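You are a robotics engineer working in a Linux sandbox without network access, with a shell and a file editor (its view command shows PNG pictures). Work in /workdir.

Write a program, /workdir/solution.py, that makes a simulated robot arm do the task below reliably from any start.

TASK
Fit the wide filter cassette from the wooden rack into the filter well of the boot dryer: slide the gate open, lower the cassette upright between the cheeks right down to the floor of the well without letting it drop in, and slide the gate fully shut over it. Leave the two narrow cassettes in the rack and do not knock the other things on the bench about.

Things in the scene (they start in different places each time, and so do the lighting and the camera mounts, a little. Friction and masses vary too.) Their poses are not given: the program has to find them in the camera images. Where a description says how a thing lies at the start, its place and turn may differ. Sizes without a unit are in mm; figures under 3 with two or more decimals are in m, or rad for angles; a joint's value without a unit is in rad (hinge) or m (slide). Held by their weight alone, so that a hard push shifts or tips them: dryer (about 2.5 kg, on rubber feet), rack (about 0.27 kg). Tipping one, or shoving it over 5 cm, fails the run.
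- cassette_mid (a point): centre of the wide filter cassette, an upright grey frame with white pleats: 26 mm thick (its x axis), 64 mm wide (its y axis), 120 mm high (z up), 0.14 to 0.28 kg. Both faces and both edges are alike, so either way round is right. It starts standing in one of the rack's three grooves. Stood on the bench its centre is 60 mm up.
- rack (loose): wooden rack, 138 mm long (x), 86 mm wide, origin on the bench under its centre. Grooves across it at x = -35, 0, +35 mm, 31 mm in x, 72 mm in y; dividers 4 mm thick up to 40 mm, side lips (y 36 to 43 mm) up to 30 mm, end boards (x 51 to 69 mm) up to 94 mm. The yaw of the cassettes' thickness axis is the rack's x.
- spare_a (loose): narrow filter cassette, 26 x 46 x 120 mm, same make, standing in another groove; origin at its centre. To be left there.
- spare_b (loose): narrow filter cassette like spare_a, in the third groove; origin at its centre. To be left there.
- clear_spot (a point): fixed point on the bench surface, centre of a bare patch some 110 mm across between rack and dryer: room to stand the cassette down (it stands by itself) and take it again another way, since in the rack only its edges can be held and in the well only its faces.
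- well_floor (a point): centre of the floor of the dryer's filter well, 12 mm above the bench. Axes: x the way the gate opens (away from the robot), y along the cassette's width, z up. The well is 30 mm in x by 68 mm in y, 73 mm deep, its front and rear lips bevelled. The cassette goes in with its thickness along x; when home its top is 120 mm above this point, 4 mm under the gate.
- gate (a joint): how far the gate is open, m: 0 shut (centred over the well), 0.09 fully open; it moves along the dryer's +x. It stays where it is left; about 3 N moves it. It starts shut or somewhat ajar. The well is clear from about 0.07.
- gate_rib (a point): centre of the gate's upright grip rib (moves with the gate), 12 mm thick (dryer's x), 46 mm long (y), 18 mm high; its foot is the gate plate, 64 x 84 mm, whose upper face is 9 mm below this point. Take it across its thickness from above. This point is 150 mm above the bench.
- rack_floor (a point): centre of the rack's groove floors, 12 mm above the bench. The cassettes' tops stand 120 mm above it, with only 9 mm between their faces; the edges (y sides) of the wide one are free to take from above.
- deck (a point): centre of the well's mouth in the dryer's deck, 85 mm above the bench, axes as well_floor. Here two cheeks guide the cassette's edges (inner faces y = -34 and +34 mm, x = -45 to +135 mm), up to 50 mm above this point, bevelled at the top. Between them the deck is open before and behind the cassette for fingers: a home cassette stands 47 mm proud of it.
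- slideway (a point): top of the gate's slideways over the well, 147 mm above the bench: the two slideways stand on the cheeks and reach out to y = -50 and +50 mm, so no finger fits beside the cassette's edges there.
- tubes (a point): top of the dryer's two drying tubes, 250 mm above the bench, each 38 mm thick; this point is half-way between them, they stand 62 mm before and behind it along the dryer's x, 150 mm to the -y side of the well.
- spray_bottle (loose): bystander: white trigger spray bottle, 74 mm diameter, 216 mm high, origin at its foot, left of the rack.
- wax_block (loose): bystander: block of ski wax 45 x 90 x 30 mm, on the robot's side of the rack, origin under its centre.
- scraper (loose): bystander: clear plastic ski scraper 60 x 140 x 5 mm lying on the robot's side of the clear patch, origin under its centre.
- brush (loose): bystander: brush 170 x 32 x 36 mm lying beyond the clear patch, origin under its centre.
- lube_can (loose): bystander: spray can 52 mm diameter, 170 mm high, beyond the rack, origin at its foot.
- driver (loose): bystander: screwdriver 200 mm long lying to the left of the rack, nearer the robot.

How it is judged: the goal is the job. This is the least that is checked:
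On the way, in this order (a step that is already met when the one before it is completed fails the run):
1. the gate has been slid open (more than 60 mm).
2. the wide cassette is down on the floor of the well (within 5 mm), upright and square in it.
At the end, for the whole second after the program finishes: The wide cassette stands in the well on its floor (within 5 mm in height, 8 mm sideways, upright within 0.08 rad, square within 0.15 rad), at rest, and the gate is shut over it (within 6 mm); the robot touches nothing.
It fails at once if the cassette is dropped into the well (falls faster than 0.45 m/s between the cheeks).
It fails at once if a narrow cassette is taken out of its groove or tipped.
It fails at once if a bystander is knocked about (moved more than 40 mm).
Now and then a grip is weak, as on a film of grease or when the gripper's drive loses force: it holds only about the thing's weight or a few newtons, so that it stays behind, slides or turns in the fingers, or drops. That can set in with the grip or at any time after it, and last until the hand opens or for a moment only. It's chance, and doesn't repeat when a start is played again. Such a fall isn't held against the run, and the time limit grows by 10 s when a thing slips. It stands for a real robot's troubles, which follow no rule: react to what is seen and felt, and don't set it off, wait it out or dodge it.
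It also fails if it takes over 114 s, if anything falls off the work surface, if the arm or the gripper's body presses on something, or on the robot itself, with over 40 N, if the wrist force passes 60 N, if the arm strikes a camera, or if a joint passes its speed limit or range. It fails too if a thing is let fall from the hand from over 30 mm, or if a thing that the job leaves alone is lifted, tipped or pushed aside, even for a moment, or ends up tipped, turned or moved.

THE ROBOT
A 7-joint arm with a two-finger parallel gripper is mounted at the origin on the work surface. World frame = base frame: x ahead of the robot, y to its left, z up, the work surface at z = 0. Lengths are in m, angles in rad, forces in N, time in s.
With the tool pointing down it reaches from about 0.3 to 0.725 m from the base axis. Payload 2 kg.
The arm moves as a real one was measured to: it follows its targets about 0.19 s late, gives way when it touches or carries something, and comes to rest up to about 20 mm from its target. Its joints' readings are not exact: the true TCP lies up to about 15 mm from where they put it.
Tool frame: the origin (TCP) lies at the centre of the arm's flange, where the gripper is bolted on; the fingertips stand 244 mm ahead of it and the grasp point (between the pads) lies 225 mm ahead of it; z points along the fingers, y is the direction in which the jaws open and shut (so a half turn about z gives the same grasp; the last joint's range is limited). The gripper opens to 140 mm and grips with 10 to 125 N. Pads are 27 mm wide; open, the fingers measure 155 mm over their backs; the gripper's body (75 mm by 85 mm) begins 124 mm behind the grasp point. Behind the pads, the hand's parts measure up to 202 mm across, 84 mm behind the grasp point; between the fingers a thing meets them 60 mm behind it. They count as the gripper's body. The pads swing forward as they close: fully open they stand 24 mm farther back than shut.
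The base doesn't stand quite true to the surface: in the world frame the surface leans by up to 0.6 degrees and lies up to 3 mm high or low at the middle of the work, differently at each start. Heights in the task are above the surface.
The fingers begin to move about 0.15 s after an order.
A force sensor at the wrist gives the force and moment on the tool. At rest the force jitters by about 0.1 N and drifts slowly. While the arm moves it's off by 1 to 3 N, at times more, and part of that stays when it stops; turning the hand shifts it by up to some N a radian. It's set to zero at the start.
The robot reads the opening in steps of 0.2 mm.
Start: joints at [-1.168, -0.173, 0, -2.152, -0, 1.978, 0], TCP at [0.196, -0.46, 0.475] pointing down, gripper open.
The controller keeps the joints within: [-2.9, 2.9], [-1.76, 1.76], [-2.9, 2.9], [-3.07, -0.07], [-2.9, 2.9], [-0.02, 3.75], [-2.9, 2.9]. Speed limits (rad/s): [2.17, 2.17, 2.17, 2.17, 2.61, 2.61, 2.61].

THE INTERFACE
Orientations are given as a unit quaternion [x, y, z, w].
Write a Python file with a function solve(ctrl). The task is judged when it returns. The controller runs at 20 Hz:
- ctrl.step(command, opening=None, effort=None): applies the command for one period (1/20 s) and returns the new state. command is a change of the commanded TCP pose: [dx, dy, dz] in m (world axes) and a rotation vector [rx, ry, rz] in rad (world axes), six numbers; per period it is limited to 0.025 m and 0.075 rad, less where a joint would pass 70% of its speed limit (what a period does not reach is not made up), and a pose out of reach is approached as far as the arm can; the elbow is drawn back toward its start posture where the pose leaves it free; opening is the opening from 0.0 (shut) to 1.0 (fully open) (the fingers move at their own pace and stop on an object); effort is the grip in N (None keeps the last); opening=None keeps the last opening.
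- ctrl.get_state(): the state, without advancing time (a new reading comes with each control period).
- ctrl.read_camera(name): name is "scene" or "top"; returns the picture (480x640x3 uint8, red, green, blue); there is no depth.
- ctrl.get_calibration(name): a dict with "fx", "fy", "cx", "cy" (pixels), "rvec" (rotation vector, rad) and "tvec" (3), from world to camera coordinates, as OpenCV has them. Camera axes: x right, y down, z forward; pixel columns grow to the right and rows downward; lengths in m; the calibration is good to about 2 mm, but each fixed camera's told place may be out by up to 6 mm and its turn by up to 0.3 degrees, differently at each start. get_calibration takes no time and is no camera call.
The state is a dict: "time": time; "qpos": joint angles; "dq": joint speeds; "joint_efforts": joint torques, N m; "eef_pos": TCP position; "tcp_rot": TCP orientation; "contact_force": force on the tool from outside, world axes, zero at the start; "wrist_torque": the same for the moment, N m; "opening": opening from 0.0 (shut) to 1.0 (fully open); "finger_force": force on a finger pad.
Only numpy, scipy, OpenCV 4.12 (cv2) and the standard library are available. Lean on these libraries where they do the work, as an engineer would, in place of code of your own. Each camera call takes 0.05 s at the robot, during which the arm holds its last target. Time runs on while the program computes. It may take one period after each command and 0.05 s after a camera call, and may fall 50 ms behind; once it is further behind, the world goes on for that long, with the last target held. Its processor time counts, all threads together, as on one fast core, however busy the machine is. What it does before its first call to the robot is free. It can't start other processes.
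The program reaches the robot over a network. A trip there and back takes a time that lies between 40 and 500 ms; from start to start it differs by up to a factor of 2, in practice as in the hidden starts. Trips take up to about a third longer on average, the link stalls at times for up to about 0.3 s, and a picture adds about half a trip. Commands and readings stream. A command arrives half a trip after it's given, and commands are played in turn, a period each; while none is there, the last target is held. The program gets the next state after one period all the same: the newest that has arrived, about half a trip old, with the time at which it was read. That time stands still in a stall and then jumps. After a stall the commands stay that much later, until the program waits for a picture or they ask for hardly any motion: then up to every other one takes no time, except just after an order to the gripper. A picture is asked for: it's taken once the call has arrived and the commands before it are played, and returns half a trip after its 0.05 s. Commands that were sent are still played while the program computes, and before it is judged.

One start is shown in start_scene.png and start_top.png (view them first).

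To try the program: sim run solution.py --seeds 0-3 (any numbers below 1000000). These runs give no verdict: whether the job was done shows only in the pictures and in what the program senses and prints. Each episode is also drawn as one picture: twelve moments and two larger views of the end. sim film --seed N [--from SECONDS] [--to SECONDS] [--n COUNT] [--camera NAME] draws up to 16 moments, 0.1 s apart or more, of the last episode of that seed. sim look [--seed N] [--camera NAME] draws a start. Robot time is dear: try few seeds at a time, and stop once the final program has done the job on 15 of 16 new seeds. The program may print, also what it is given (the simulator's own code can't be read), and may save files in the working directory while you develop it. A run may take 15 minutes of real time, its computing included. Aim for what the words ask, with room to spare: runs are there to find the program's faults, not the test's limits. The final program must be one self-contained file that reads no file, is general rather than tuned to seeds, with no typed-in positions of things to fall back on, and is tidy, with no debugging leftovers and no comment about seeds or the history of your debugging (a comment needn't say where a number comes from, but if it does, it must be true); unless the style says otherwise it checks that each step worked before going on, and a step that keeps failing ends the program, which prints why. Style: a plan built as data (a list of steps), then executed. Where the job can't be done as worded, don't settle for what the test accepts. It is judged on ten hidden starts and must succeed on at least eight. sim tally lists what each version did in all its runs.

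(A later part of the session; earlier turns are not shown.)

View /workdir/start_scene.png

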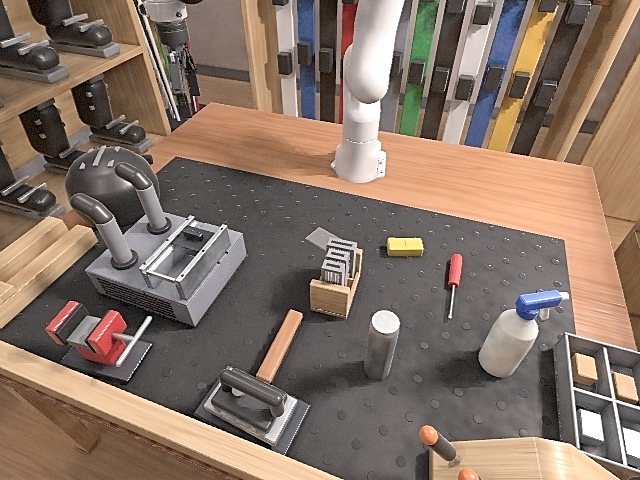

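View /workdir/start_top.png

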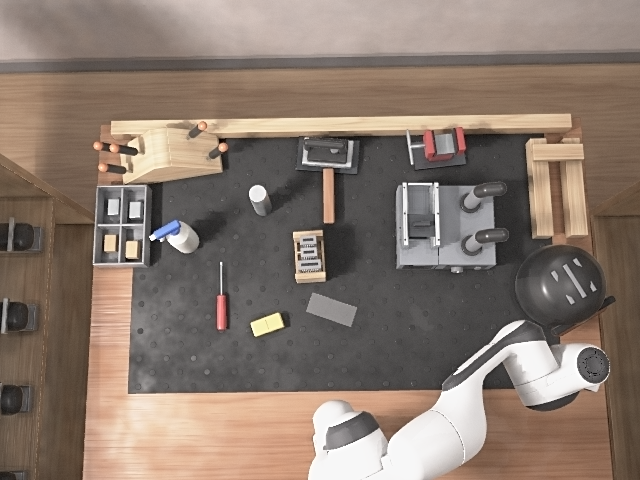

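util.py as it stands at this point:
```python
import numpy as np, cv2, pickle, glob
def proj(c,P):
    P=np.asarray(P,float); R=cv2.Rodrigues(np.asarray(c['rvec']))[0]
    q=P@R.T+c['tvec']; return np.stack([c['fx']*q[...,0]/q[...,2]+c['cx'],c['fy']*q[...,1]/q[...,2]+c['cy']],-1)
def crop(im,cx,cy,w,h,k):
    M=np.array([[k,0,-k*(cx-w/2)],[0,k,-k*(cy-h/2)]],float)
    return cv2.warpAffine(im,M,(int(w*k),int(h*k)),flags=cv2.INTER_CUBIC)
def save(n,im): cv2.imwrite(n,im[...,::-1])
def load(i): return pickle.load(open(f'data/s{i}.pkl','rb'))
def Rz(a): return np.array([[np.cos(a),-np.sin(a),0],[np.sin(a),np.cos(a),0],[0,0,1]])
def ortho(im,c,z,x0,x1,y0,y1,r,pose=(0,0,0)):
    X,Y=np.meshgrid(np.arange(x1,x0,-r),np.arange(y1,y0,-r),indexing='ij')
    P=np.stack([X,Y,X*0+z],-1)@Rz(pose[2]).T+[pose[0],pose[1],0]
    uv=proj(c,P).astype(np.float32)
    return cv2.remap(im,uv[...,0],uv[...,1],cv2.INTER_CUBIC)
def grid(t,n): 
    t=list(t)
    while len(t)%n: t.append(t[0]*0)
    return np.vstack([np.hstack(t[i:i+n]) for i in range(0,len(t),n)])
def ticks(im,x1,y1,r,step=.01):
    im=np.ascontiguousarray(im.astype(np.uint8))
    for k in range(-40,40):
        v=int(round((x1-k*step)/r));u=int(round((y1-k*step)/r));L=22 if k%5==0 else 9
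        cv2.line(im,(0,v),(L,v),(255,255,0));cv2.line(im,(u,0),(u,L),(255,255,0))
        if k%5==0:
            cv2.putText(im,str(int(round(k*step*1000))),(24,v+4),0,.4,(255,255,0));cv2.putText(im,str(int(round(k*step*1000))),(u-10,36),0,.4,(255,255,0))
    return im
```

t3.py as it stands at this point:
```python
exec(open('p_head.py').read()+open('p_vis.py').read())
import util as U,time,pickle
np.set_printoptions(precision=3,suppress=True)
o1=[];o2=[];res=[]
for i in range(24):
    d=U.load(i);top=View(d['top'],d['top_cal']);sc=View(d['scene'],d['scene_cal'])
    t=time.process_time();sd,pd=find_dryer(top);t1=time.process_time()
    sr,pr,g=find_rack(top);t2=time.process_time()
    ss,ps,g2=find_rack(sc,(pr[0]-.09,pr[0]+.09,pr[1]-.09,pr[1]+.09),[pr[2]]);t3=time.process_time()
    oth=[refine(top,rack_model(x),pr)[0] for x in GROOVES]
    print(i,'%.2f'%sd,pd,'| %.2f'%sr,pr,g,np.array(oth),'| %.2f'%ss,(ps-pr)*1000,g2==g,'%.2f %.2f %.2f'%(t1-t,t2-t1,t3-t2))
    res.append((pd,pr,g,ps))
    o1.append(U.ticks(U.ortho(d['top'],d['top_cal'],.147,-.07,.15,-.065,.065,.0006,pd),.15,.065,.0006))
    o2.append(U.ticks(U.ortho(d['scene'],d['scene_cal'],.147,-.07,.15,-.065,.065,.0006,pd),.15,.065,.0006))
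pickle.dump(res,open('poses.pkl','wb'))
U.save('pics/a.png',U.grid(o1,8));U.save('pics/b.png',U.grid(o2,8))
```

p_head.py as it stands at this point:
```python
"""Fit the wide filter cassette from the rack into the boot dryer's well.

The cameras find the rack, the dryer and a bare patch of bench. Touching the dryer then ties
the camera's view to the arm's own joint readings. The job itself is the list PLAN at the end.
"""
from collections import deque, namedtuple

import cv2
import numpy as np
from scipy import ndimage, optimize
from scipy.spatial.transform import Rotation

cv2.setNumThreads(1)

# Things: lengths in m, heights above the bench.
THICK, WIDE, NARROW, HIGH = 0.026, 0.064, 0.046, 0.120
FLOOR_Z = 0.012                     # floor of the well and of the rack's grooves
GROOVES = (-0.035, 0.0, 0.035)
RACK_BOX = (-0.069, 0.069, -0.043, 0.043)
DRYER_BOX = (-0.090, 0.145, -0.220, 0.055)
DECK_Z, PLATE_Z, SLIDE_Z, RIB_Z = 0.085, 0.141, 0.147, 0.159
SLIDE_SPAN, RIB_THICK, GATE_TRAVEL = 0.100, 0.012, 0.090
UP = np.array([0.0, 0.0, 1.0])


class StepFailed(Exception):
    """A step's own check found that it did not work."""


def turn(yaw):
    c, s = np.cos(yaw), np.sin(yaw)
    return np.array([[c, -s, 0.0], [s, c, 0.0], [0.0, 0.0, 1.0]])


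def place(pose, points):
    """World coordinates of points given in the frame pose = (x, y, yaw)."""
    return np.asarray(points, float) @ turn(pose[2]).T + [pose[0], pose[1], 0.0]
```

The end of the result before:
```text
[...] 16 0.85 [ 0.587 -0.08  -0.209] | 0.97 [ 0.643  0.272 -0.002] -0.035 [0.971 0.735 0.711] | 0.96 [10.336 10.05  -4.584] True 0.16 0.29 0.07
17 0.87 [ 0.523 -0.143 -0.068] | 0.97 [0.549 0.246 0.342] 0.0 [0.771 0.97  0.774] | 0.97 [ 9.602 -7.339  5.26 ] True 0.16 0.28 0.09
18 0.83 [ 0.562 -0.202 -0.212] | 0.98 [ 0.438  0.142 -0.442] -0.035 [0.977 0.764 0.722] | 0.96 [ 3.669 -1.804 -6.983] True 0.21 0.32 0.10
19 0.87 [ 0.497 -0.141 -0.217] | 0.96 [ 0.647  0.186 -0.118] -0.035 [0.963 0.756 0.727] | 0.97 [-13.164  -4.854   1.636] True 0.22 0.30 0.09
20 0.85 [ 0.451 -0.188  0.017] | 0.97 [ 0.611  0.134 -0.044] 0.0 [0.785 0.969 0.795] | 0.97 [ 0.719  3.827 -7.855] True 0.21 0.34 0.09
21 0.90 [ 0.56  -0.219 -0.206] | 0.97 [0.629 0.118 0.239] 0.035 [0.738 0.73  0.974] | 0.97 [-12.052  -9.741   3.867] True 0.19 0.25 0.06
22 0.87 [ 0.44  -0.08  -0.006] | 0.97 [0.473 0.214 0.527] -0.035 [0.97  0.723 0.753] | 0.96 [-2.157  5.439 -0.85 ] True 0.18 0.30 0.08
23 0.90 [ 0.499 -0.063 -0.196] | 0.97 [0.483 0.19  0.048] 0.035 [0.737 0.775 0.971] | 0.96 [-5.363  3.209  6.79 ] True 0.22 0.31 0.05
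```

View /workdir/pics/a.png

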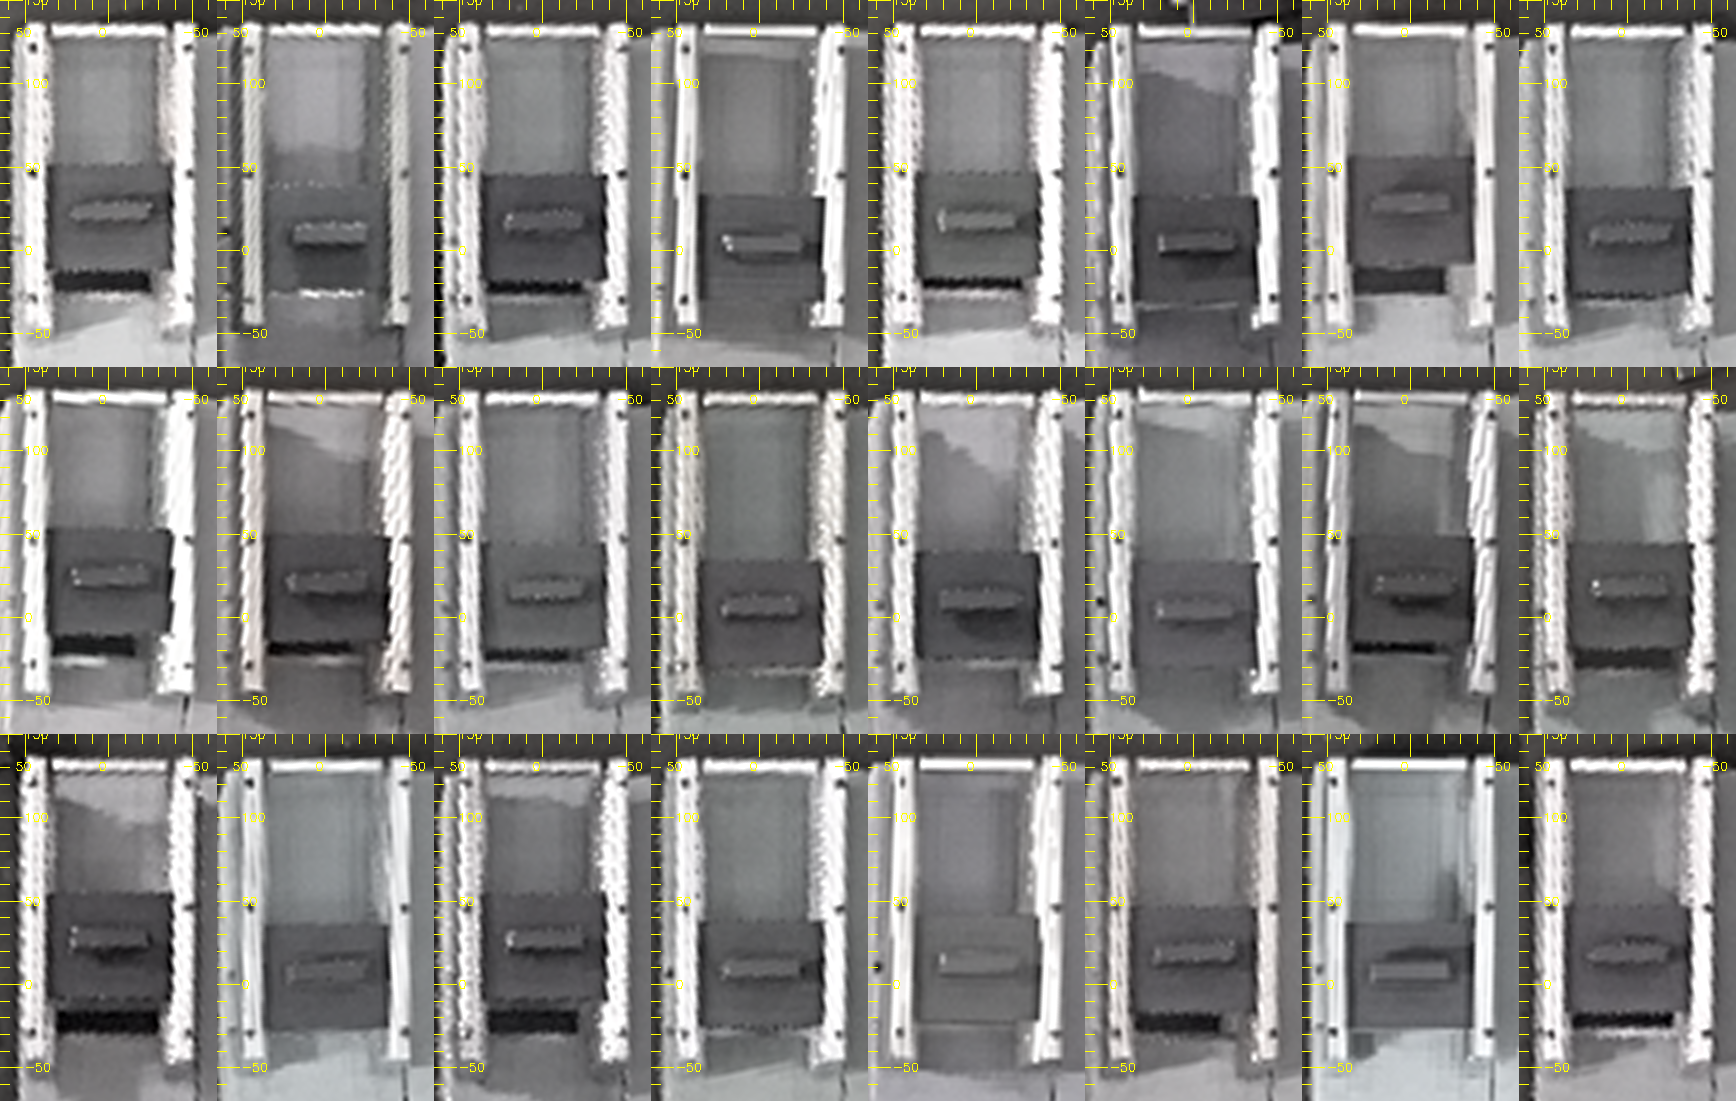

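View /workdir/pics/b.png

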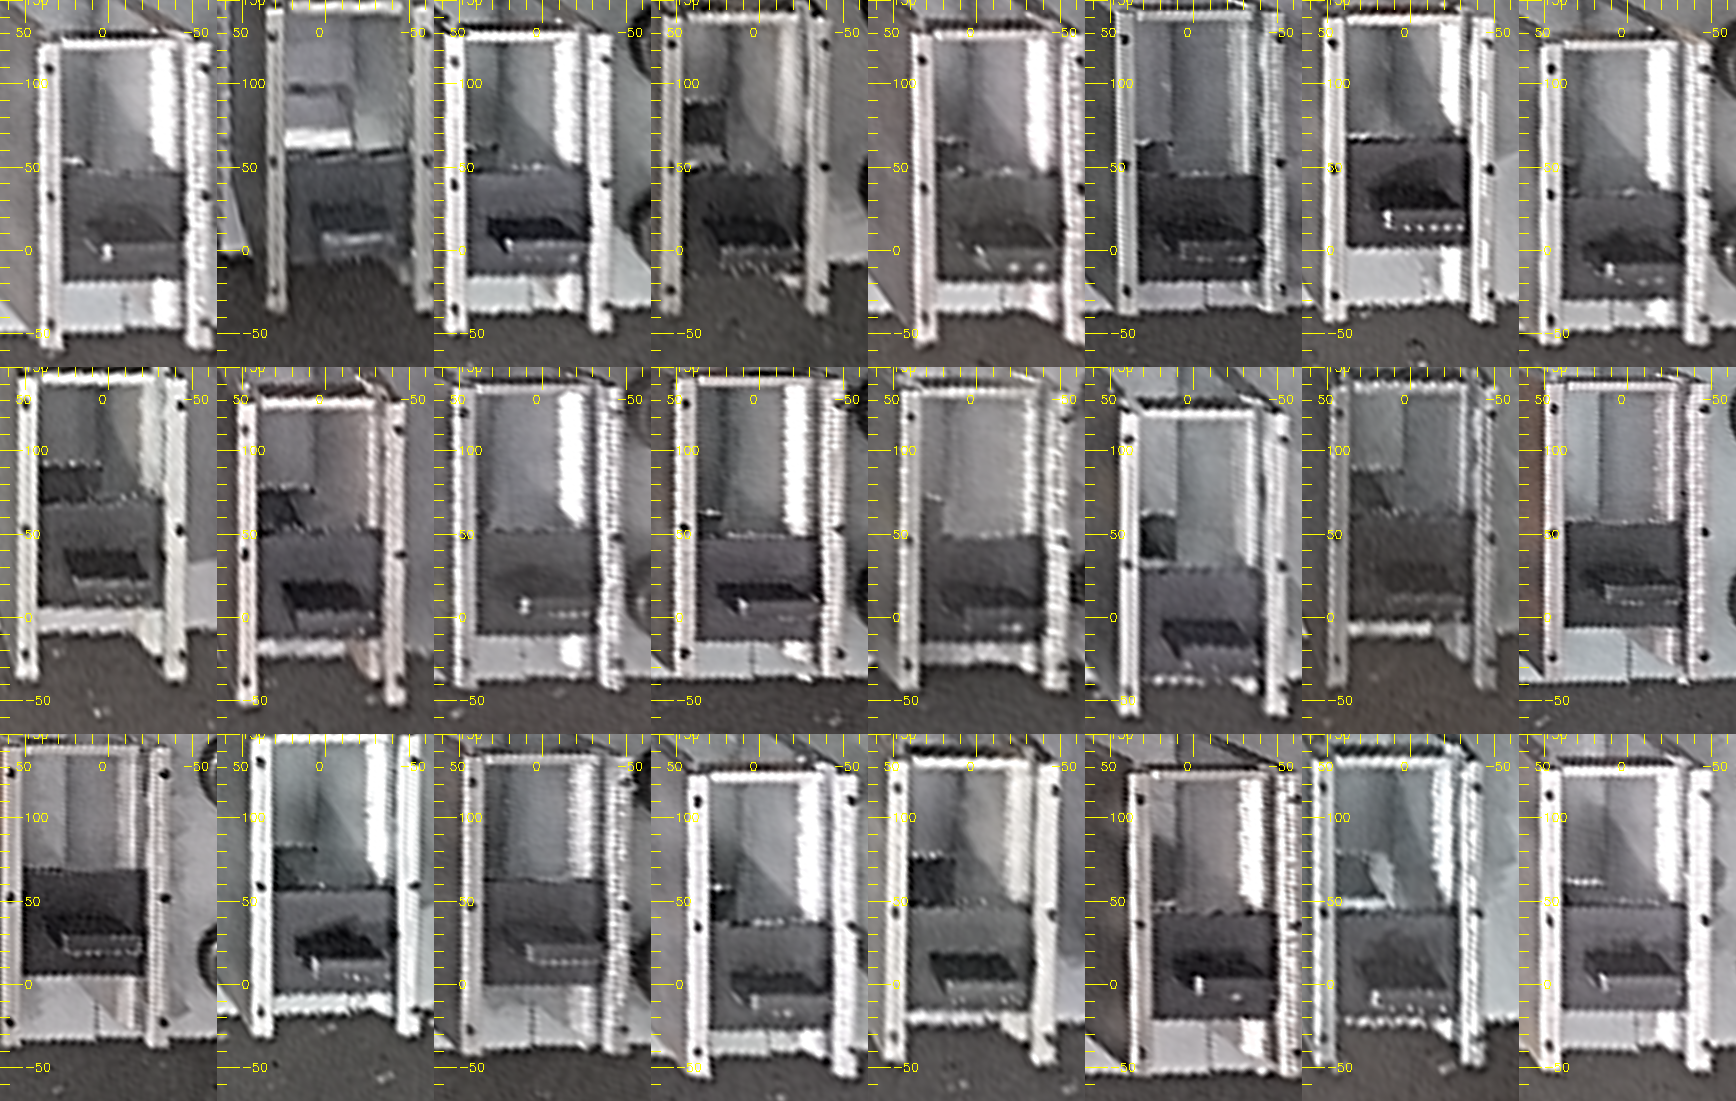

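```bash
cd /workdir; cat >> p_vis.py <<'E'
def find_gate(view, dryer):
    """How far the gate is open, from the far edge of its dark plate and from its rib."""
    edge = patch((0.024, 0.038, -0.026, 0.026), PLATE_Z, lambda p: 0.032 - p[:, 0])
    rib = patch((-0.013, 0.013, -0.018, 0.018), RIB_Z, lambda p: np.abs(p[:, 0]) - RIB_THICK / 2)
    openings = np.arange(-0.004, GATE_TRAVEL + 0.005, 0.001)
    scores = [likeness(view, [edge, rib], np.r_[place(dryer, [g, 0, 0])[:2], dryer[2]])
              for g in openings]
    return max(scores), openings[np.argmax(scores)]


def find_bare_spot(view, dryer, rack):
    """The roomiest point of bare mat between the rack and the dryer, and its margin."""
    cell = 0.004
    cells = grid(WORK_AREA, 0.0, cell)
    rgb = cv2.GaussianBlur(view.plan_view(cells, view.rgb), (0, 0), 1.0)
    grey = rgb.mean(axis=2)
    mat = cv2.medianBlur(grey.astype(np.uint8), 61).astype(np.float32)
    mat = np.minimum(mat, 1.25 * np.median(grey))
    taken = (grey > 1.2 * mat + 4) | (np.ptp(rgb, axis=2) > 30)
    low_room = ndimage.distance_transform_edt(~ndimage.binary_opening(taken)) * cell
    white = view.plan_view(grid(WORK_AREA, 0.18, cell), view.rgb).min(axis=2) > 185
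    tall_room = ndimage.distance_transform_edt(~ndimage.binary_opening(white, iterations=4)) * cell
    for pose, box in ((dryer, DRYER_BOX), (rack, RACK_BOX)):
        local = (cells - [pose[0], pose[1], 0.0]) @ turn(pose[2])
        tall_room = np.minimum(tall_room, outside(local, box))
    margin = np.minimum(low_room - 0.040, tall_room - 0.075)
    reach = np.hypot(cells[..., 0], cells[..., 1])
    detour = sum(np.linalg.norm(cells[..., :2] - pose[:2], axis=-1) for pose in (dryer, rack))
    detour -= detour.min()
    score = np.minimum(margin, 0.035) - 0.08 * detour
    score[(reach < 0.38) | (reach > 0.68) | (detour > 0.25)] = -np.inf
    best = np.unravel_index(np.argmax(score), score.shape)
    return margin[best], cells[best]


E
cat > t4.py <<'E'
exec(open('p_head.py').read()+open('p_vis.py').read())
import util as U,time,pickle
res=pickle.load(open('poses.pkl','rb'));o=[]
for i in range(24):
    d=U.load(i);top=View(d['top'],d['top_cal']);pd,pr,g,ps=res[i]
    t=time.process_time();m,p=find_bare_spot(top,pd,pr);t=time.process_time()-t
    print(i,np.round(find_gate(top,pd),3),round(m,3),p.round(3),round(t,2))
    im=U.ortho(d['top'],d['top_cal'],0,.3,.8,-.35,.5,.0018);c=(int((.5-p[1])/.0018),int((.8-p[0])/.0018))
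    cv2.circle(im,c,int(.04/.0018),(0,255,0));cv2.circle(im,c,int(.075/.0018),(255,255,0));o.append(im)
U.save('pics/a.png',U.grid(o,4))
E
python3 t4.py
```

View /workdir/pics/a.png

```text
0 [0.787 0.021] 0.036 [0.474 0.094 0.   ] 0.03
1 [0.53  0.009] 0.037 [0.53  0.034 0.   ] 0.02
2 [0.838 0.015] 0.023 [0.646 0.114 0.   ] 0.02
3 [0.73  0.002] 0.036 [0.502 0.066 0.   ] 0.02
4 [0.777 0.017] 0.04 [0.522 0.074 0.   ] 0.02
5 [0.631 0.003] 0.041 [0.534 0.006 0.   ] 0.02
6 [0.834 0.026] 0.035 [0.542 0.094 0.   ] 0.02
7 [0.821 0.008] 0.046 [ 0.558 -0.082  0.   ] 0.02
8 [0.738 0.023] 0.031 [0.462 0.026 0.   ] 0.02
9 [0.768 0.019] 0.036 [0.546 0.034 0.   ] 0.02
10 [0.592 0.015] 0.052 [0.49 0.07 0.  ] 0.02
11 [0.719 0.005] 0.036 [0.514 0.142 0.   ] 0.02
12 [0.766 0.009] 0.072 [0.482 0.046 0.   ] 0.02
13 [0.682 0.003] 0.051 [0.502 0.05  0.   ] 0.02
14 [0.641 0.018] 0.046 [0.542 0.022 0.   ] 0.02
15 [0.698 0.015] 0.036 [0.55  0.102 0.   ] 0.02
16 [0.706 0.025] 0.036 [0.502 0.106 0.   ] 0.02
17 [0.735 0.005] 0.039 [0.534 0.026 0.   ] 0.02
18 [0.693 0.025] 0.033 [ 0.526 -0.026  0.   ] 0.02
19 [0.693 0.008] 0.035 [0.562 0.014 0.   ] 0.02
20 [0.317 0.013] 0.038 [ 0.534 -0.018  0.   ] 0.02
21 [0.745 0.017] 0.035 [ 0.57 -0.05  0.  ] 0.02
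22 [0.656 0.006] 0.029 [0.534 0.078 0.   ] 0.03
23 [0.684 0.017] 0.036 [0.658 0.106 0.   ] 0.03
```

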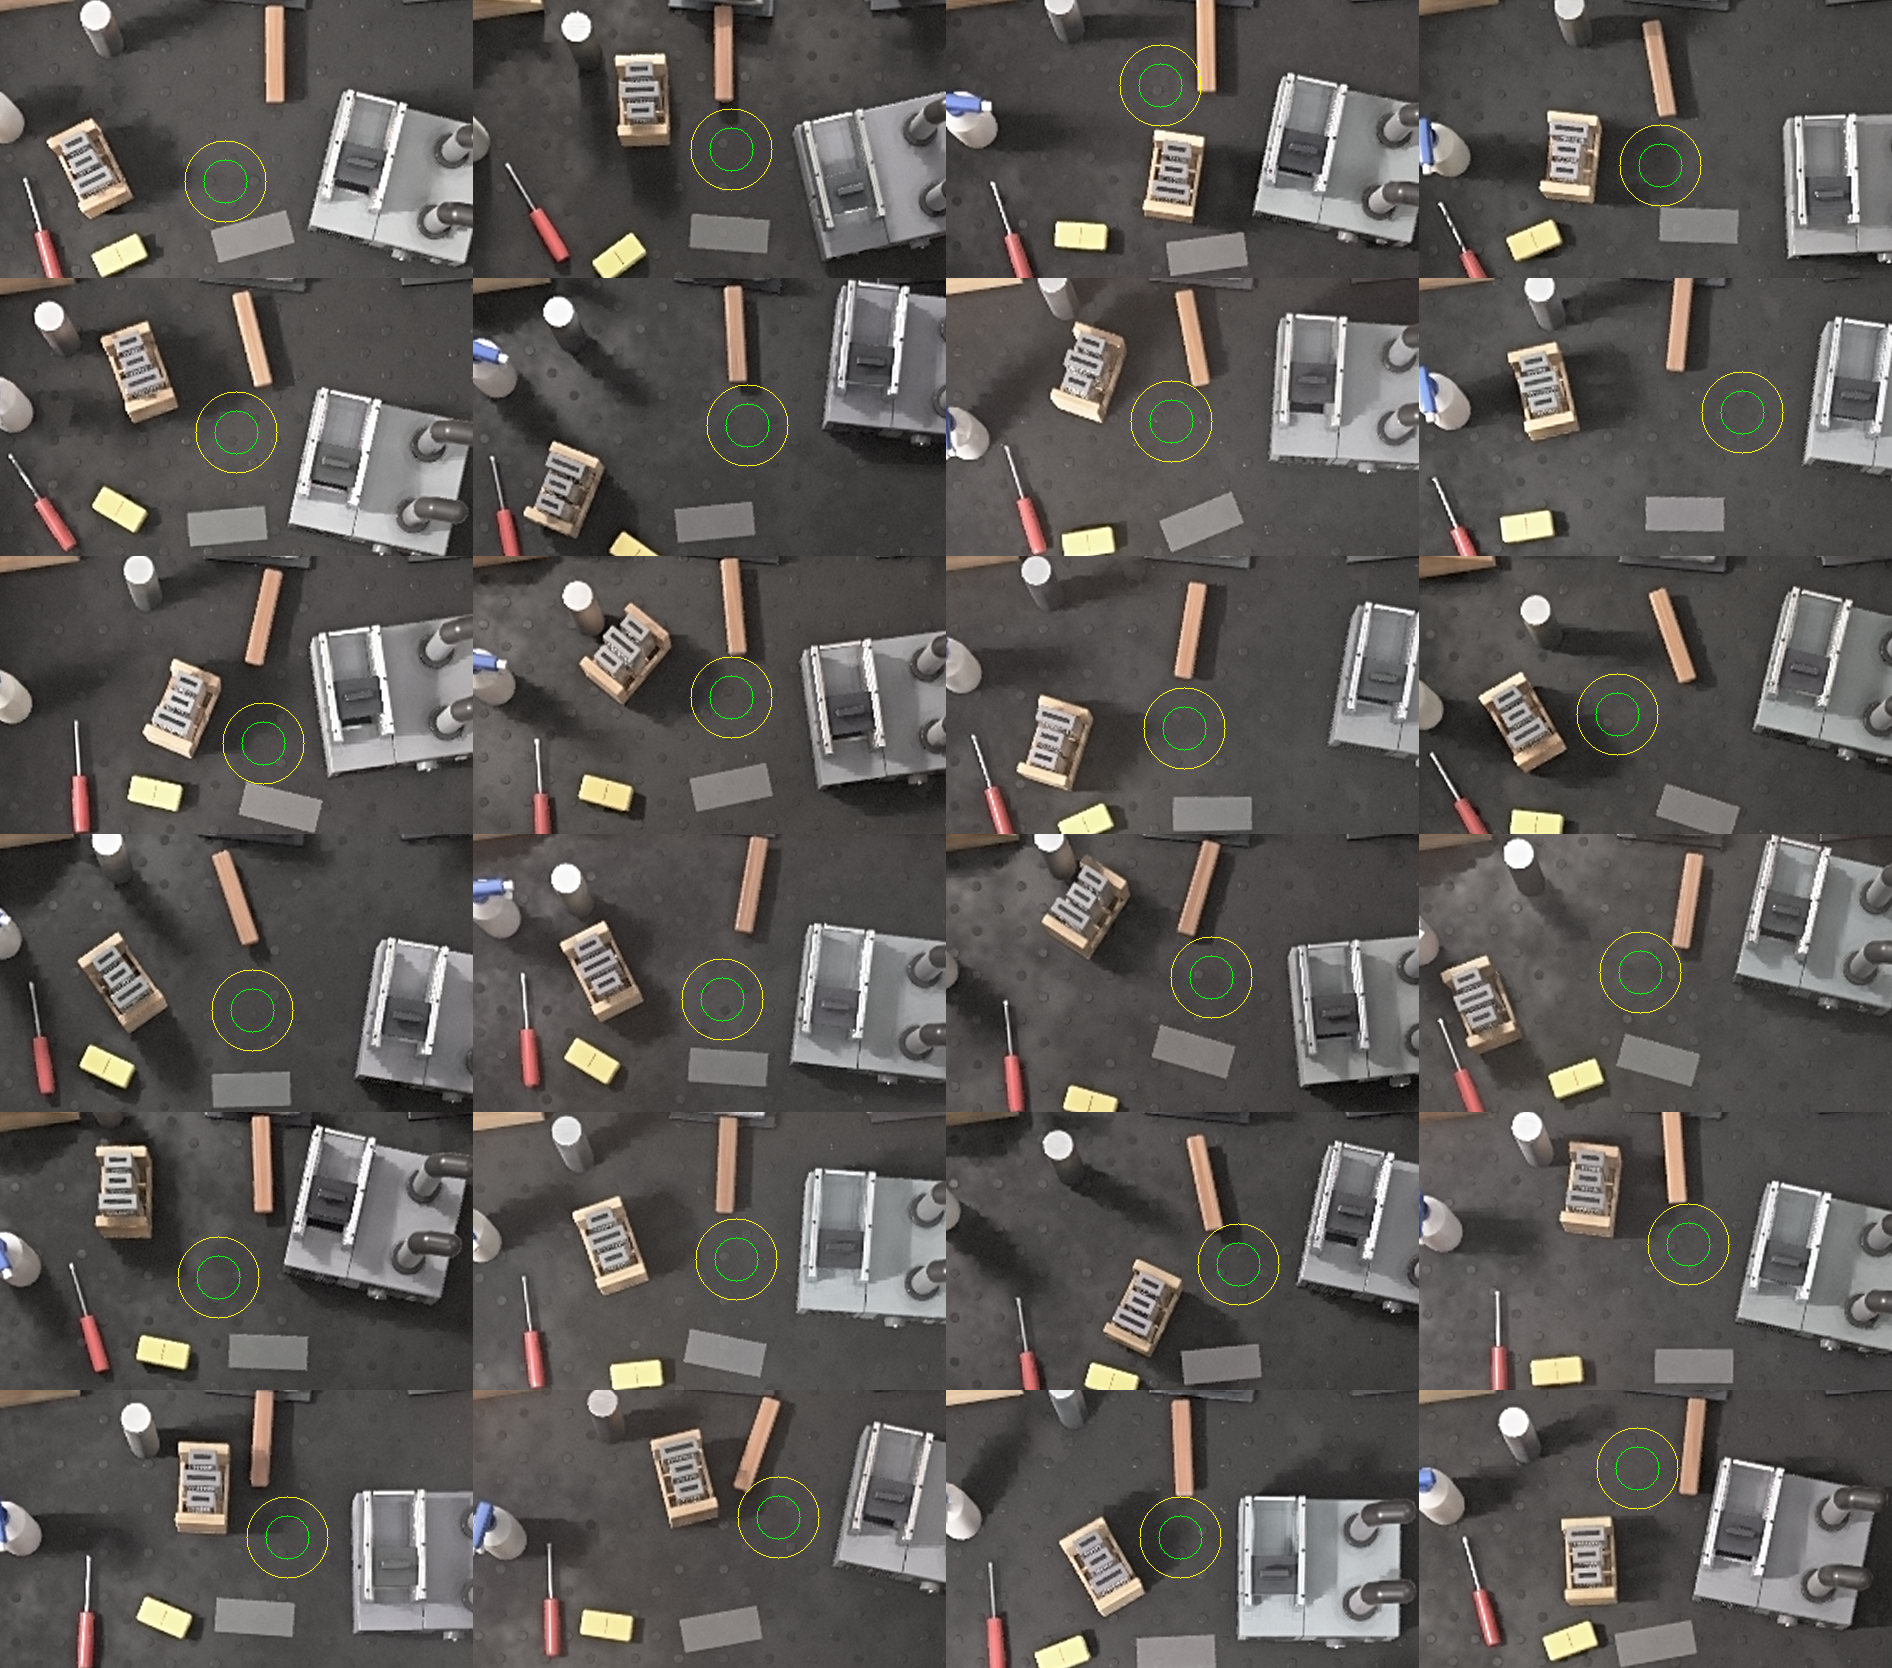

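```bash
cd /workdir; cat > p_arm.py <<'E'
# ---------------------------------------------------------------- arm

PERIOD = 0.05
LAG = 9                             # periods from an order to the reading that shows it
TOOL = 0.244                        # flange to the tips of the shut fingers
STROKE = 0.140
LINKS = ((0, 0.333, 0), (0, 0, -1), (0, 0.316, 1), (0.0825, 0, 1), (-0.0825, 0.384, -1),
         (0, 0, 1), (0.088, 0.107, 1))          # modified DH: a, d, twist in quarter turns
JOINT_STIFFNESS = np.diag([40.0, 30, 50, 25, 35, 25, 10])
FLANGE_STIFFNESS = np.diag([400.0, 400, 400, 15, 15, 15])
FRICTION_HELP = 0.8 * np.array([0.55, 1.1, 0.6, 1.1, 0.4, 0.75, 0.5])


def jacobian(q):
    frame, axes, origins = np.eye(4), [], []
    for (a, d, twist), angle in zip(LINKS, q):
        ca, sa, c, s = 1 - abs(twist), twist, np.cos(angle), np.sin(angle)
        frame = frame @ np.array([[c, -s, 0, a], [s * ca, c * ca, -sa, -sa * d],
                                  [s * sa, c * sa, ca, ca * d], [0, 0, 0, 1]])
        axes.append(frame[:3, 2])
        origins.append(frame[:3, 3])
    return np.vstack([np.cross(axes, frame[:3, 3] - np.array(origins)).T, np.transpose(axes)])


def down(yaw):
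    """The hand pointing down, its jaws across the direction yaw."""
    return Rotation.from_euler("xz", [np.pi, yaw])


def setback(width):
    """How far the fingertips stand behind their shut position at this opening."""
    return 0.0999 - np.sqrt(0.01 - (width / 2 - 0.005) ** 2)


class Arm:
    """Leads the point where the shut fingertips meet along straight lines.

    The arm is a soft spring with dry friction in its joints. The pose it is ordered to is
    therefore the goal, plus the stretch that overcomes most of that friction and carries the
    expected load, plus a slowly learnt trim for what is left.
    """

    def __init__(self, ctrl):
        self.ctrl = ctrl
        self.read(ctrl.get_state())
        self.goal, self.goal_rot = self.tip.copy(), self.rot
        self.order, self.order_rot = self.state["eef_pos"].copy(), self.rot
        self.past = deque([(self.goal, self.goal_rot)] * (LAG + 4), maxlen=LAG + 4)
        self.help = np.zeros(7)
        self.trim = np.zeros(6)
        self.load = np.zeros(3)     # force that the fingertips are expected to exert
        self.touching = False       # no trimming while something holds the hand back
        self.jaws, self.effort = self.width, 40.0
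        self.holding = None         # width of the thing in the fingers

    def read(self, state):
        self.state = state
        self.rot = Rotation.from_quat(state["tcp_rot"])
        self.tip = state["eef_pos"] + self.rot.apply(TOOL * UP)
        self.force = np.asarray(state["contact_force"])
        self.width = state["opening"] * STROKE

    def error(self, goal, rot):
        return np.r_[goal - self.tip, (rot * self.rot.inv()).as_rotvec()]

    def learn_trim(self):
        """Integrate the error, leaving out the lag along the way."""
        (first, first_rot), (middle, _) = self.past[0], self.past[-LAG]
        way = self.goal - first
        length = np.linalg.norm(way)
        along = way / length if length > 0.0005 else np.zeros(3)
        bend = middle - first - (middle - first) @ along * along
        if length > 0.09 or np.linalg.norm(bend) > 0.001:
            return
        if (self.goal_rot * first_rot.inv()).magnitude() > 0.005:
            return
        error = self.error(middle, self.goal_rot)
        error[:3] -= error[:3] @ along * along
        most = np.repeat([0.004, 0.015], 3)
        self.trim = np.clip(self.trim + 0.06 * np.clip(error, -most, most), -5 * most, 5 * most)

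    def tick(self):
        """One control period."""
        self.past.append((self.goal, self.goal_rot))
        if not self.touching:
            self.learn_trim()
        jac = jacobian(self.state["qpos"])
        inverse = np.linalg.pinv(jac)
        lever = self.goal_rot.apply(TOOL * UP)
        miss = self.error(self.goal, self.goal_rot)
        miss[:3] -= np.cross(miss[3:], lever)
        self.help += 0.5 * (np.clip(inverse @ miss / 0.002, -1, 1) - self.help)
        torque = FRICTION_HELP * self.help + jac.T @ np.r_[self.load, np.cross(lever, self.load)]
        stretch = jac @ np.linalg.solve(JOINT_STIFFNESS + jac.T @ FLANGE_STIFFNESS @ jac, torque)
        rot = Rotation.from_rotvec(self.trim[3:]) * self.goal_rot
        flange = self.goal + self.trim[:3] - rot.apply(TOOL * UP) + stretch[:3]
        rot = Rotation.from_rotvec(stretch[3:]) * rot
        command = np.r_[flange - self.order, (rot * self.order_rot.inv()).as_rotvec()]
        command /= max(1.0, np.linalg.norm(command[:3]) / 0.024, np.linalg.norm(command[3:]) / 0.072,
                       np.abs(inverse @ command).max() / 0.066)
        self.order = self.order + command[:3]
        self.order_rot = Rotation.from_rotvec(command[3:]) * self.order_rot
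        self.read(self.ctrl.step(command, self.jaws / STROKE, self.effort))
        if self.holding and self.width < self.holding - 0.008:
            self.holding, self.load = None, np.zeros(3)
            raise Slipped("the thing has slipped out of the fingers")

    def wait(self, seconds):
        for _ in range(round(seconds / PERIOD)):
            self.tick()

    def stop(self):
        """Make the present pose the goal."""
        self.goal = self.tip.copy()

    def move(self, goal, rot=None, speed=0.32, limit=14.0):
        """Go in a straight line; give up if the wrist force changes by more than limit."""
        start, start_rot, force = self.goal, self.goal_rot, self.force
        way = np.asarray(goal) - start
        spin = np.zeros(3) if rot is None else (rot * start_rot.inv()).as_rotvec()
        length = np.linalg.norm(way)
        seconds = max(1.5 * length / speed, np.sqrt(6 * length / 1.0), 1.5 * np.linalg.norm(spin) / 1.35)
        for u in np.linspace(0, 1, int(seconds / PERIOD) + 2)[1:]:
            share = u * u * (3 - 2 * u)
            self.goal = start + share * way
            self.goal_rot = Rotation.from_rotvec(share * spin) * start_rot
            self.tick()
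            if np.linalg.norm(self.force - force) > limit:
                self.stop()
                raise StepFailed("the hand met something on its way")

    def rise(self, z, speed=0.32):
        self.touching = False
        self.move(np.r_[self.goal[:2], max(z, self.goal[2])], speed=speed)

    def settle(self, tolerance=0.0012, seconds=2.0):
        """Wait until the hand is at its goal."""
        good = 0
        for _ in range(round(seconds / PERIOD)):
            self.tick()
            error = self.error(self.goal, self.goal_rot)
            near = np.linalg.norm(error[:3]) < tolerance and np.linalg.norm(error[3:]) < 8 * tolerance
            good = good + 1 if near else 0
            if good >= 3:
                return

    def feel(self, direction, distance, speed, threshold):
        """Advance until something pushes back with threshold newtons. True if it did."""
        start, calm = self.goal, self.force
        steps = int(np.ceil(distance / speed / PERIOD))
        for k in range(1, steps + LAG + 3):
            self.goal = start + direction * distance * min(k / steps, 1.0)
            self.tick()
            resistance = (calm - self.force) @ direction
            self.touching = self.touching or np.linalg.norm(calm - self.force) > 2.5
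            if resistance > threshold:
                self.touching = True
                self.goal = self.goal - direction * ((self.goal - self.tip) @ direction - 0.002)
                self.wait(0.2)
                return True
        return False

    def open_to(self, width, wait=True):
        self.holding, self.load, self.jaws = None, np.zeros(3), width
        for _ in range(30 if wait else 0):
            self.tick()
            if abs(self.width - width) < 0.003:
                return

    def grip(self, width, effort, give=False):
        """Shut the fingers gently on a thing this wide; with give, let it centre the hand."""
        self.effort, self.touching = effort, True
        across = self.goal_rot.apply([0.0, 1.0, 0.0])
        widths = deque(maxlen=5)
        for _ in range(60):
            self.jaws = self.jaws - 0.003 if self.jaws > width - 0.006 else 0.0
            self.jaws = max(self.jaws, 0.0)
            if give:
                self.goal = self.goal + 0.3 * ((self.tip - self.goal) @ across) * across
            self.tick()
            widths.append(self.width)
            if self.jaws == 0.0 and len(widths) == 5 and np.ptp(widths) < 0.0005 \
                    and self.width < width + 0.004:
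                break
        if abs(self.width - width) > 0.004:
            raise StepFailed(f"the fingers shut to {1000 * self.width:.0f} mm, "
                             f"not {1000 * width:.0f} mm")
        self.holding = width

    def look(self, camera):
        view = View(self.ctrl.read_camera(camera), self.ctrl.get_calibration(camera))
        self.read(self.ctrl.get_state())
        return view


E
cat >> p_head.py <<'E'
E
python3 - <<'E'
s=open('/workdir/p_head.py').read()
s=s.replace('''def turn(yaw):''','''class Slipped(StepFailed):
    """The fingers have lost what they held."""


def turn(yaw):''')
open('/workdir/p_head.py','w').write(s)
E
cat > p_job.py <<'E'
# ---------------------------------------------------------------- the job

EDGE_DEPTH, FACE_DEPTH = 0.026, 0.034       # how far the fingertips reach down the cassette
GRIP = 70.0
WEIGHT = 2.0 * UP


class Job:
    """What is known about the bench, and the steps that act on it.

    Poses are kept as the top camera sees them; at() turns them into the arm's own readings.
    """

    def __init__(self, ctrl):
        self.arm = Arm(ctrl)
        self.offset = np.zeros(3)       # the arm's reading less the camera's, at the dryer
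        self.camera_error = np.zeros(3)

    def at(self, pose, point):
        """Where the arm finds a point that is given in the frame pose.

        Part of the offset is the arm's own, and that part turns with it about its base.
        """
        seen = place(pose, point)
        swing = np.arctan2(pose[1], pose[0]) - np.arctan2(self.dryer[1], self.dryer[0])
        return seen + self.camera_error + turn(0.6 * swing) @ (self.offset - self.camera_error)

    def on_dryer(self, x, z):
        return self.at(self.dryer, [x, 0.0, z])

    def correct(self, axis, touched):
        """The fingertips are at the dryer's point touched, as far as axis goes."""
        self.offset = self.offset + ((self.arm.tip - touched) @ axis) * axis

    def survey(self):
        top, scene = self.arm.look("top"), self.arm.look("scene")
        score, self.dryer = find_dryer(top)
        if score < 0.6:
            raise StepFailed("the dryer is not to be seen")
        score, self.rack, self.groove = find_rack(top)
        if score < 0.85:
            raise StepFailed("the rack with its three cassettes is not to be seen")
        x, y, yaw = self.rack
        score, pose, groove = find_rack(scene, (x - 0.09, x + 0.09, y - 0.09, y + 0.09), [yaw])
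        if score > 0.85 and groove == self.groove:
            self.camera_error = np.r_[0.4 * (pose - self.rack)[:2], 0.0]
        self.offset = self.camera_error.copy()
        _, self.gate = find_gate(top, self.dryer)
        margin, self.spot = find_bare_spot(top, self.dryer, self.rack)
        if margin < 0:
            raise StepFailed("there is no bare patch to stand the cassette on")
        self.forward, self.left, _ = turn(self.dryer[2]).T
        self.by_edges, self.by_faces = down(self.dryer[2]), down(self.dryer[2] - np.pi / 2)

    def go_to_dryer(self):
        arm = self.arm
        above = self.on_dryer(0.030, 0.290)
        arm.move(np.r_[0.85 * arm.goal[:2] + 0.15 * above[:2], above[2]])
        arm.move(above, self.by_edges)

    def feel_sides(self):
        """Span the slideways with the fingers: they centre the hand on the well."""
        arm = self.arm
        arm.open_to(STROKE)
        arm.move(self.on_dryer(0.030, SLIDE_Z + 0.025 - setback(STROKE)), self.by_edges)
        arm.settle(0.003)
        moment = arm.state["wrist_torque"]
        if arm.feel(-UP, 0.042, 0.05, 5.0):
            side = np.sign((arm.state["wrist_torque"] - moment) @ self.forward)
            self.offset = self.offset + 0.014 * side * self.left
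            arm.rise(arm.goal[2] + 0.03)
            raise StepFailed("a finger landed on a slideway")
        arm.grip(SLIDE_SPAN, 30.0, give=True)
        for _ in range(10):
            arm.goal = arm.goal + 0.3 * ((arm.tip - arm.goal) @ self.left) * self.left
            arm.tick()
        self.correct(self.left, self.on_dryer(0.030, 0.0))
        arm.open_to(SLIDE_SPAN + 0.016)

    def feel_height(self):
        """Stand the fingertips on the slideways."""
        arm, width = self.arm, SLIDE_SPAN - 0.014
        arm.rise(self.on_dryer(0.030, SLIDE_Z + 0.022 - setback(width))[2])
        arm.settle(0.004)
        arm.open_to(width)
        if not arm.feel(-UP, 0.045, 0.03, 4.0):
            raise StepFailed("the fingertips did not find the slideways")
        self.correct(UP, self.on_dryer(0.030, SLIDE_Z - setback(width)))

    def slide_gate(self, target, width):
        """Take the rib, slide the gate to its stop at target and let go."""
        arm = self.arm
        arm.rise(self.on_dryer(0.0, RIB_Z + 0.012)[2])
        arm.open_to(width, wait=False)
        arm.move(self.on_dryer(self.gate, RIB_Z + 0.012), self.by_faces)
        arm.settle(0.003)
        if arm.feel(-UP, RIB_Z + 0.012 - PLATE_Z - 0.004, 0.05, 5.0):
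            raise StepFailed("a finger landed on the gate")
        arm.grip(RIB_THICK, 50.0, give=True)
        direction = self.forward * np.sign(target - self.gate)
        start = arm.tip
        arm.load = 3.0 * direction
        stopped = arm.feel(direction, abs(target - self.gate) + 0.04, 0.05, 7.5)
        arm.wait(0.2)
        end = arm.tip
        arm.load = np.zeros(3)
        arm.wait(0.4)
        if not stopped or abs(abs(end - start) @ np.abs(direction) - abs(target - self.gate)) > 0.03:
            raise StepFailed("the gate did not reach its stop")
        self.gate = target
        self.correct(self.forward, self.on_dryer(target, 0.0))
        arm.stop()
        arm.open_to(0.034)
        arm.rise(self.on_dryer(0.0, RIB_Z + 0.03)[2])

    def open_gate(self):
        self.slide_gate(GATE_TRAVEL, 0.064)

    def shut_gate(self):
        self.slide_gate(0.0, 0.036)

    def take(self, top, rot, width, opening, depth):
        """Take the upright cassette whose top is at top, and note where its foot is in the hand."""
        arm = self.arm
        arm.open_to(opening, wait=False)
        arm.move(top + 0.016 * UP, rot)
        arm.settle(0.002)
        if arm.feel(-UP, 0.016 + depth + setback(width), 0.06, 4.0):
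            raise StepFailed("a finger landed on something beside the cassette")
        arm.settle(0.0015, 0.6)
        self.foot = arm.rot.inv().apply(top - HIGH * UP - arm.tip) * [1, 0, 1]
        arm.grip(width, GRIP)
        arm.load = WEIGHT

    def take_from_rack(self):
        arm = self.arm
        top = self.at(self.rack, [self.groove, 0.0, FLOOR_Z + HIGH])
        arm.open_to(WIDE + 0.026, wait=False)
        arm.move(np.r_[top[:2], arm.goal[2] + 0.02], down(self.rack[2]))
        self.take(top, down(self.rack[2]), WIDE, WIDE + 0.026, EDGE_DEPTH)
        arm.rise(arm.goal[2] + HIGH + 0.025, speed=0.12)

    def stand_on_bench(self):
        arm = self.arm
        spot = self.at(np.r_[self.spot[:2], 0.0], np.zeros(3))
        over = spot - self.by_edges.apply(self.foot)
        arm.move(np.r_[over[:2], arm.goal[2]], self.by_edges, speed=0.25)
        arm.move(over + 0.03 * UP, speed=0.2)
        arm.settle(0.003)
        if not arm.feel(-UP, 0.05, 0.03, 4.0):
            raise StepFailed("the cassette did not meet the bench")
        arm.load = np.zeros(3)
        arm.wait(0.2)
        foot = arm.tip + arm.rot.apply(self.foot)
        self.top = np.r_[foot[:2], (foot[2] + spot[2]) / 2 + HIGH]
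        arm.stop()
        arm.open_to(WIDE + 0.020)
        arm.rise(self.top[2] + 0.016)

    def take_by_faces(self):
        self.take(self.top, self.by_faces, THICK, THICK + 0.034, FACE_DEPTH)

    def insert(self):
        arm = self.arm
        seated = self.on_dryer(0.0, FLOOR_Z) - self.by_faces.apply(self.foot)
        arm.rise(seated[2] + RIB_Z + 0.015 - FLOOR_Z, speed=0.25)
        arm.move(np.r_[seated[:2], arm.goal[2]], self.by_faces, speed=0.25)
        arm.move(seated + (SLIDE_Z + 0.006 - FLOOR_Z) * UP)
        arm.settle()
        landed = arm.feel(-UP, arm.goal[2] - seated[2] + 0.02, 0.045, 6.0)
        if not landed or arm.tip[2] - seated[2] > 0.01:
            raise StepFailed("the cassette did not reach the floor of the well")
        arm.load = np.zeros(3)
        arm.wait(0.3)
        arm.stop()
        arm.open_to(THICK + 0.016)

    def withdraw(self):
        self.arm.rise(0.24)
        self.arm.settle(0.005)


Step = namedtuple("Step", "name action tries")

PLAN = [
    Step("find the things", Job.survey, 3),
    Step("go to the dryer", Job.go_to_dryer, 1),
    Step("feel the dryer's sides", Job.feel_sides, 3),
    Step("feel the dryer's height", Job.feel_height, 2),
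    Step("open the gate", Job.open_gate, 1),
    Step("take the cassette from the rack", Job.take_from_rack, 1),
    Step("stand it on the bench", Job.stand_on_bench, 1),
    Step("take it by its faces", Job.take_by_faces, 1),
    Step("lower it into the well", Job.insert, 1),
    Step("shut the gate", Job.shut_gate, 1),
    Step("withdraw", Job.withdraw, 1),
]


def solve(ctrl):
    job = Job(ctrl)
    for step in PLAN:
        for _ in range(step.tries):
            try:
                step.action(job)
                break
            except StepFailed as why:
                print(f"{step.name}: {why}")
        else:
            print(f"Giving up: could not {step.name}.")
            return
    print("Done.")
E
cat > p_dev.py <<'E'


# ---- development wrapper
import pickle as _pk
_solve=solve; _L=[]; _P=[]; _J=[]
class _C:
    def __init__(s,c): s.c=c
    def __getattr__(s,n): return getattr(s.c,n)
    def step(s,*a):
        r=s.c.step(*a);A=_J[0].arm
        _L.append(dict(r,goal=A.goal.copy(),grot=A.goal_rot.as_quat(),order=A.order.copy(),trim=A.trim.copy(),jaws=A.jaws,touch=A.touching,step=_J[1]));return r
    def read_camera(s,n):
        im=s.c.read_camera(n);_P.append((len(_L),n,im,s.c.get_calibration(n)));return im
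def _wrap(st):
    def f(job,*a):
        _J[:]=[job,st.name]
        try: return st.action(job,*a)
        finally: print('  [%5.1f] %-32s off'%(job.arm.state['time'],st.name),np.round(job.offset*1e3,1))
    return st._replace(action=f)
PLAN[:]=[_wrap(s) for s in PLAN]
def solve(ctrl):
    k=int(abs(ctrl.get_calibration('top')['tvec'][0])*1e9)%100000
    try: _solve(_C(ctrl))
    finally:
        c=_C(ctrl);c.read_camera('scene');c.read_camera('top')
        _pk.dump((_L,_P,{a:b for a,b in vars(_J[0]).items() if isinstance(b,(np.ndarray,float))}),open(f'data/run_{k}.pkl','wb'));print('  LOG',k)
E
cat > mk.sh <<'E'
cat p_head.py p_vis.py p_arm.py p_job.py > solution.py; cat solution.py p_dev.py > dev.py
E
cat > plot.py <<'E'
import sys,pickle,numpy as np,cv2
from scipy.spatial.transform import Rotation as Ro
L,P,V=pickle.load(open(f'data/run_{sys.argv[1]}.pkl','rb'))
a,b=(float(sys.argv[2]),float(sys.argv[3])) if len(sys.argv)>2 else (0,999)
L=[l for l in L if a<=l['time']<=b]
g=lambda k:np.array([l[k] for l in L])
R=Ro.from_quat(g('tcp_rot'));tip=g('eef_pos')+R.apply([0,0,.244]);t=g('time')
c,s=np.cos(V['dryer'][2]),np.sin(V['dryer'][2]);D=np.array([[c,-s,0],[s,c,0],[0,0,1]])
rows=[('tip-goal mm (dryer axes)',(tip-g('goal'))@D*1e3,-12,12),('rot err mrad',(R*Ro.from_quat(g('grot')).inv()).as_rotvec()@D*1e3,-50,50),('force',g('contact_force')@D,-12,12),('z, width, fingerF',np.c_[tip[:,2]*1e3,g('opening')*140,g('finger_force')],0,300),('trim mm',g('trim')[:,:3]@D*1e3,-10,10)]
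W,H=1900,230;im=np.full((H*len(rows),W,3),255,np.uint8);X=((t-t[0])/(t[-1]-t[0])*(W-1))
for r,(n,y,lo,hi) in enumerate(rows):
    for v in np.linspace(lo,hi,7):
        Y=int(r*H+(hi-v)/(hi-lo)*(H-1));cv2.line(im,(0,Y),(W,Y),(150,)*3 if v in(lo,0) else (225,)*3);cv2.putText(im,'%.0f'%v,(0,Y),0,.4,(0,0,0))
    for j,col in enumerate([(0,0,255),(0,160,0),(255,0,0)]):
        cv2.polylines(im,[np.c_[X,r*H+(hi-np.clip(y[:,j],lo,hi))/(hi-lo)*(H-1)].astype(np.int32)],False,col,1,cv2.LINE_AA)
    cv2.putText(im,n,(40,r*H+28),0,.5,(0,0,0))
for s in range(int(t[0])+1,int(t[-1])+1,2 if t[-1]-t[0]>30 else 1): cv2.putText(im,str(s),(int((s-t[0])/(t[-1]-t[0])*W),len(rows)*H-3),0,.4,(0,0,0))
for k in range(1,len(L)):
    if L[k]['step']!=L[k-1]['step']: cv2.line(im,(int(X[k]),0),(int(X[k]),9999),(0,0,0));cv2.putText(im,L[k]['step'][:18],(int(X[k]),12),0,.4,(0,0,0))
cv2.imwrite('pics/plot.png',im)
E
sh mk.sh; sim run dev.py --seeds 0
```

```text
seed 0: ran (67.32 s, 0.42 s of it while the program computed)
  peaks (forces smoothed over 0.04 s; joint_speed as a share of its limit): {'wrist_N': 11.42, 'joint_speed': 0.51}
  printed:
      [  0.5] find the things                  off [-7.9 -1.   0. ]
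      [  3.5] go to the dryer                  off [-7.9 -1.   0. ]
      [  9.2] feel the dryer's sides           off [-9.5 -7.5  0. ]
      [ 12.3] feel the dryer's height          off [-9.5 -7.5  9.8]
      [ 21.6] open the gate                    off [  3.6 -10.8   9.8]
      [ 31.4] take the cassette from the rack  off [  3.6 -10.8   9.8]
      [ 38.3] stand it on the bench            off [  3.6 -10.8   9.8]
      [ 45.4] take it by its faces             off [  3.6 -10.8   9.8]
      [ 55.3] lower it into the well           off [  3.6 -10.8   9.8]
      [ 64.1] shut the gate                    off [-13.4  -6.5   9.8]
      [ 65.1] withdraw                         off [-13.4  -6.5   9.8]
    Done.
      LOG 34789
seed 0 drawn, picture: /workdir/pics/film_26_0.png
1 run
```

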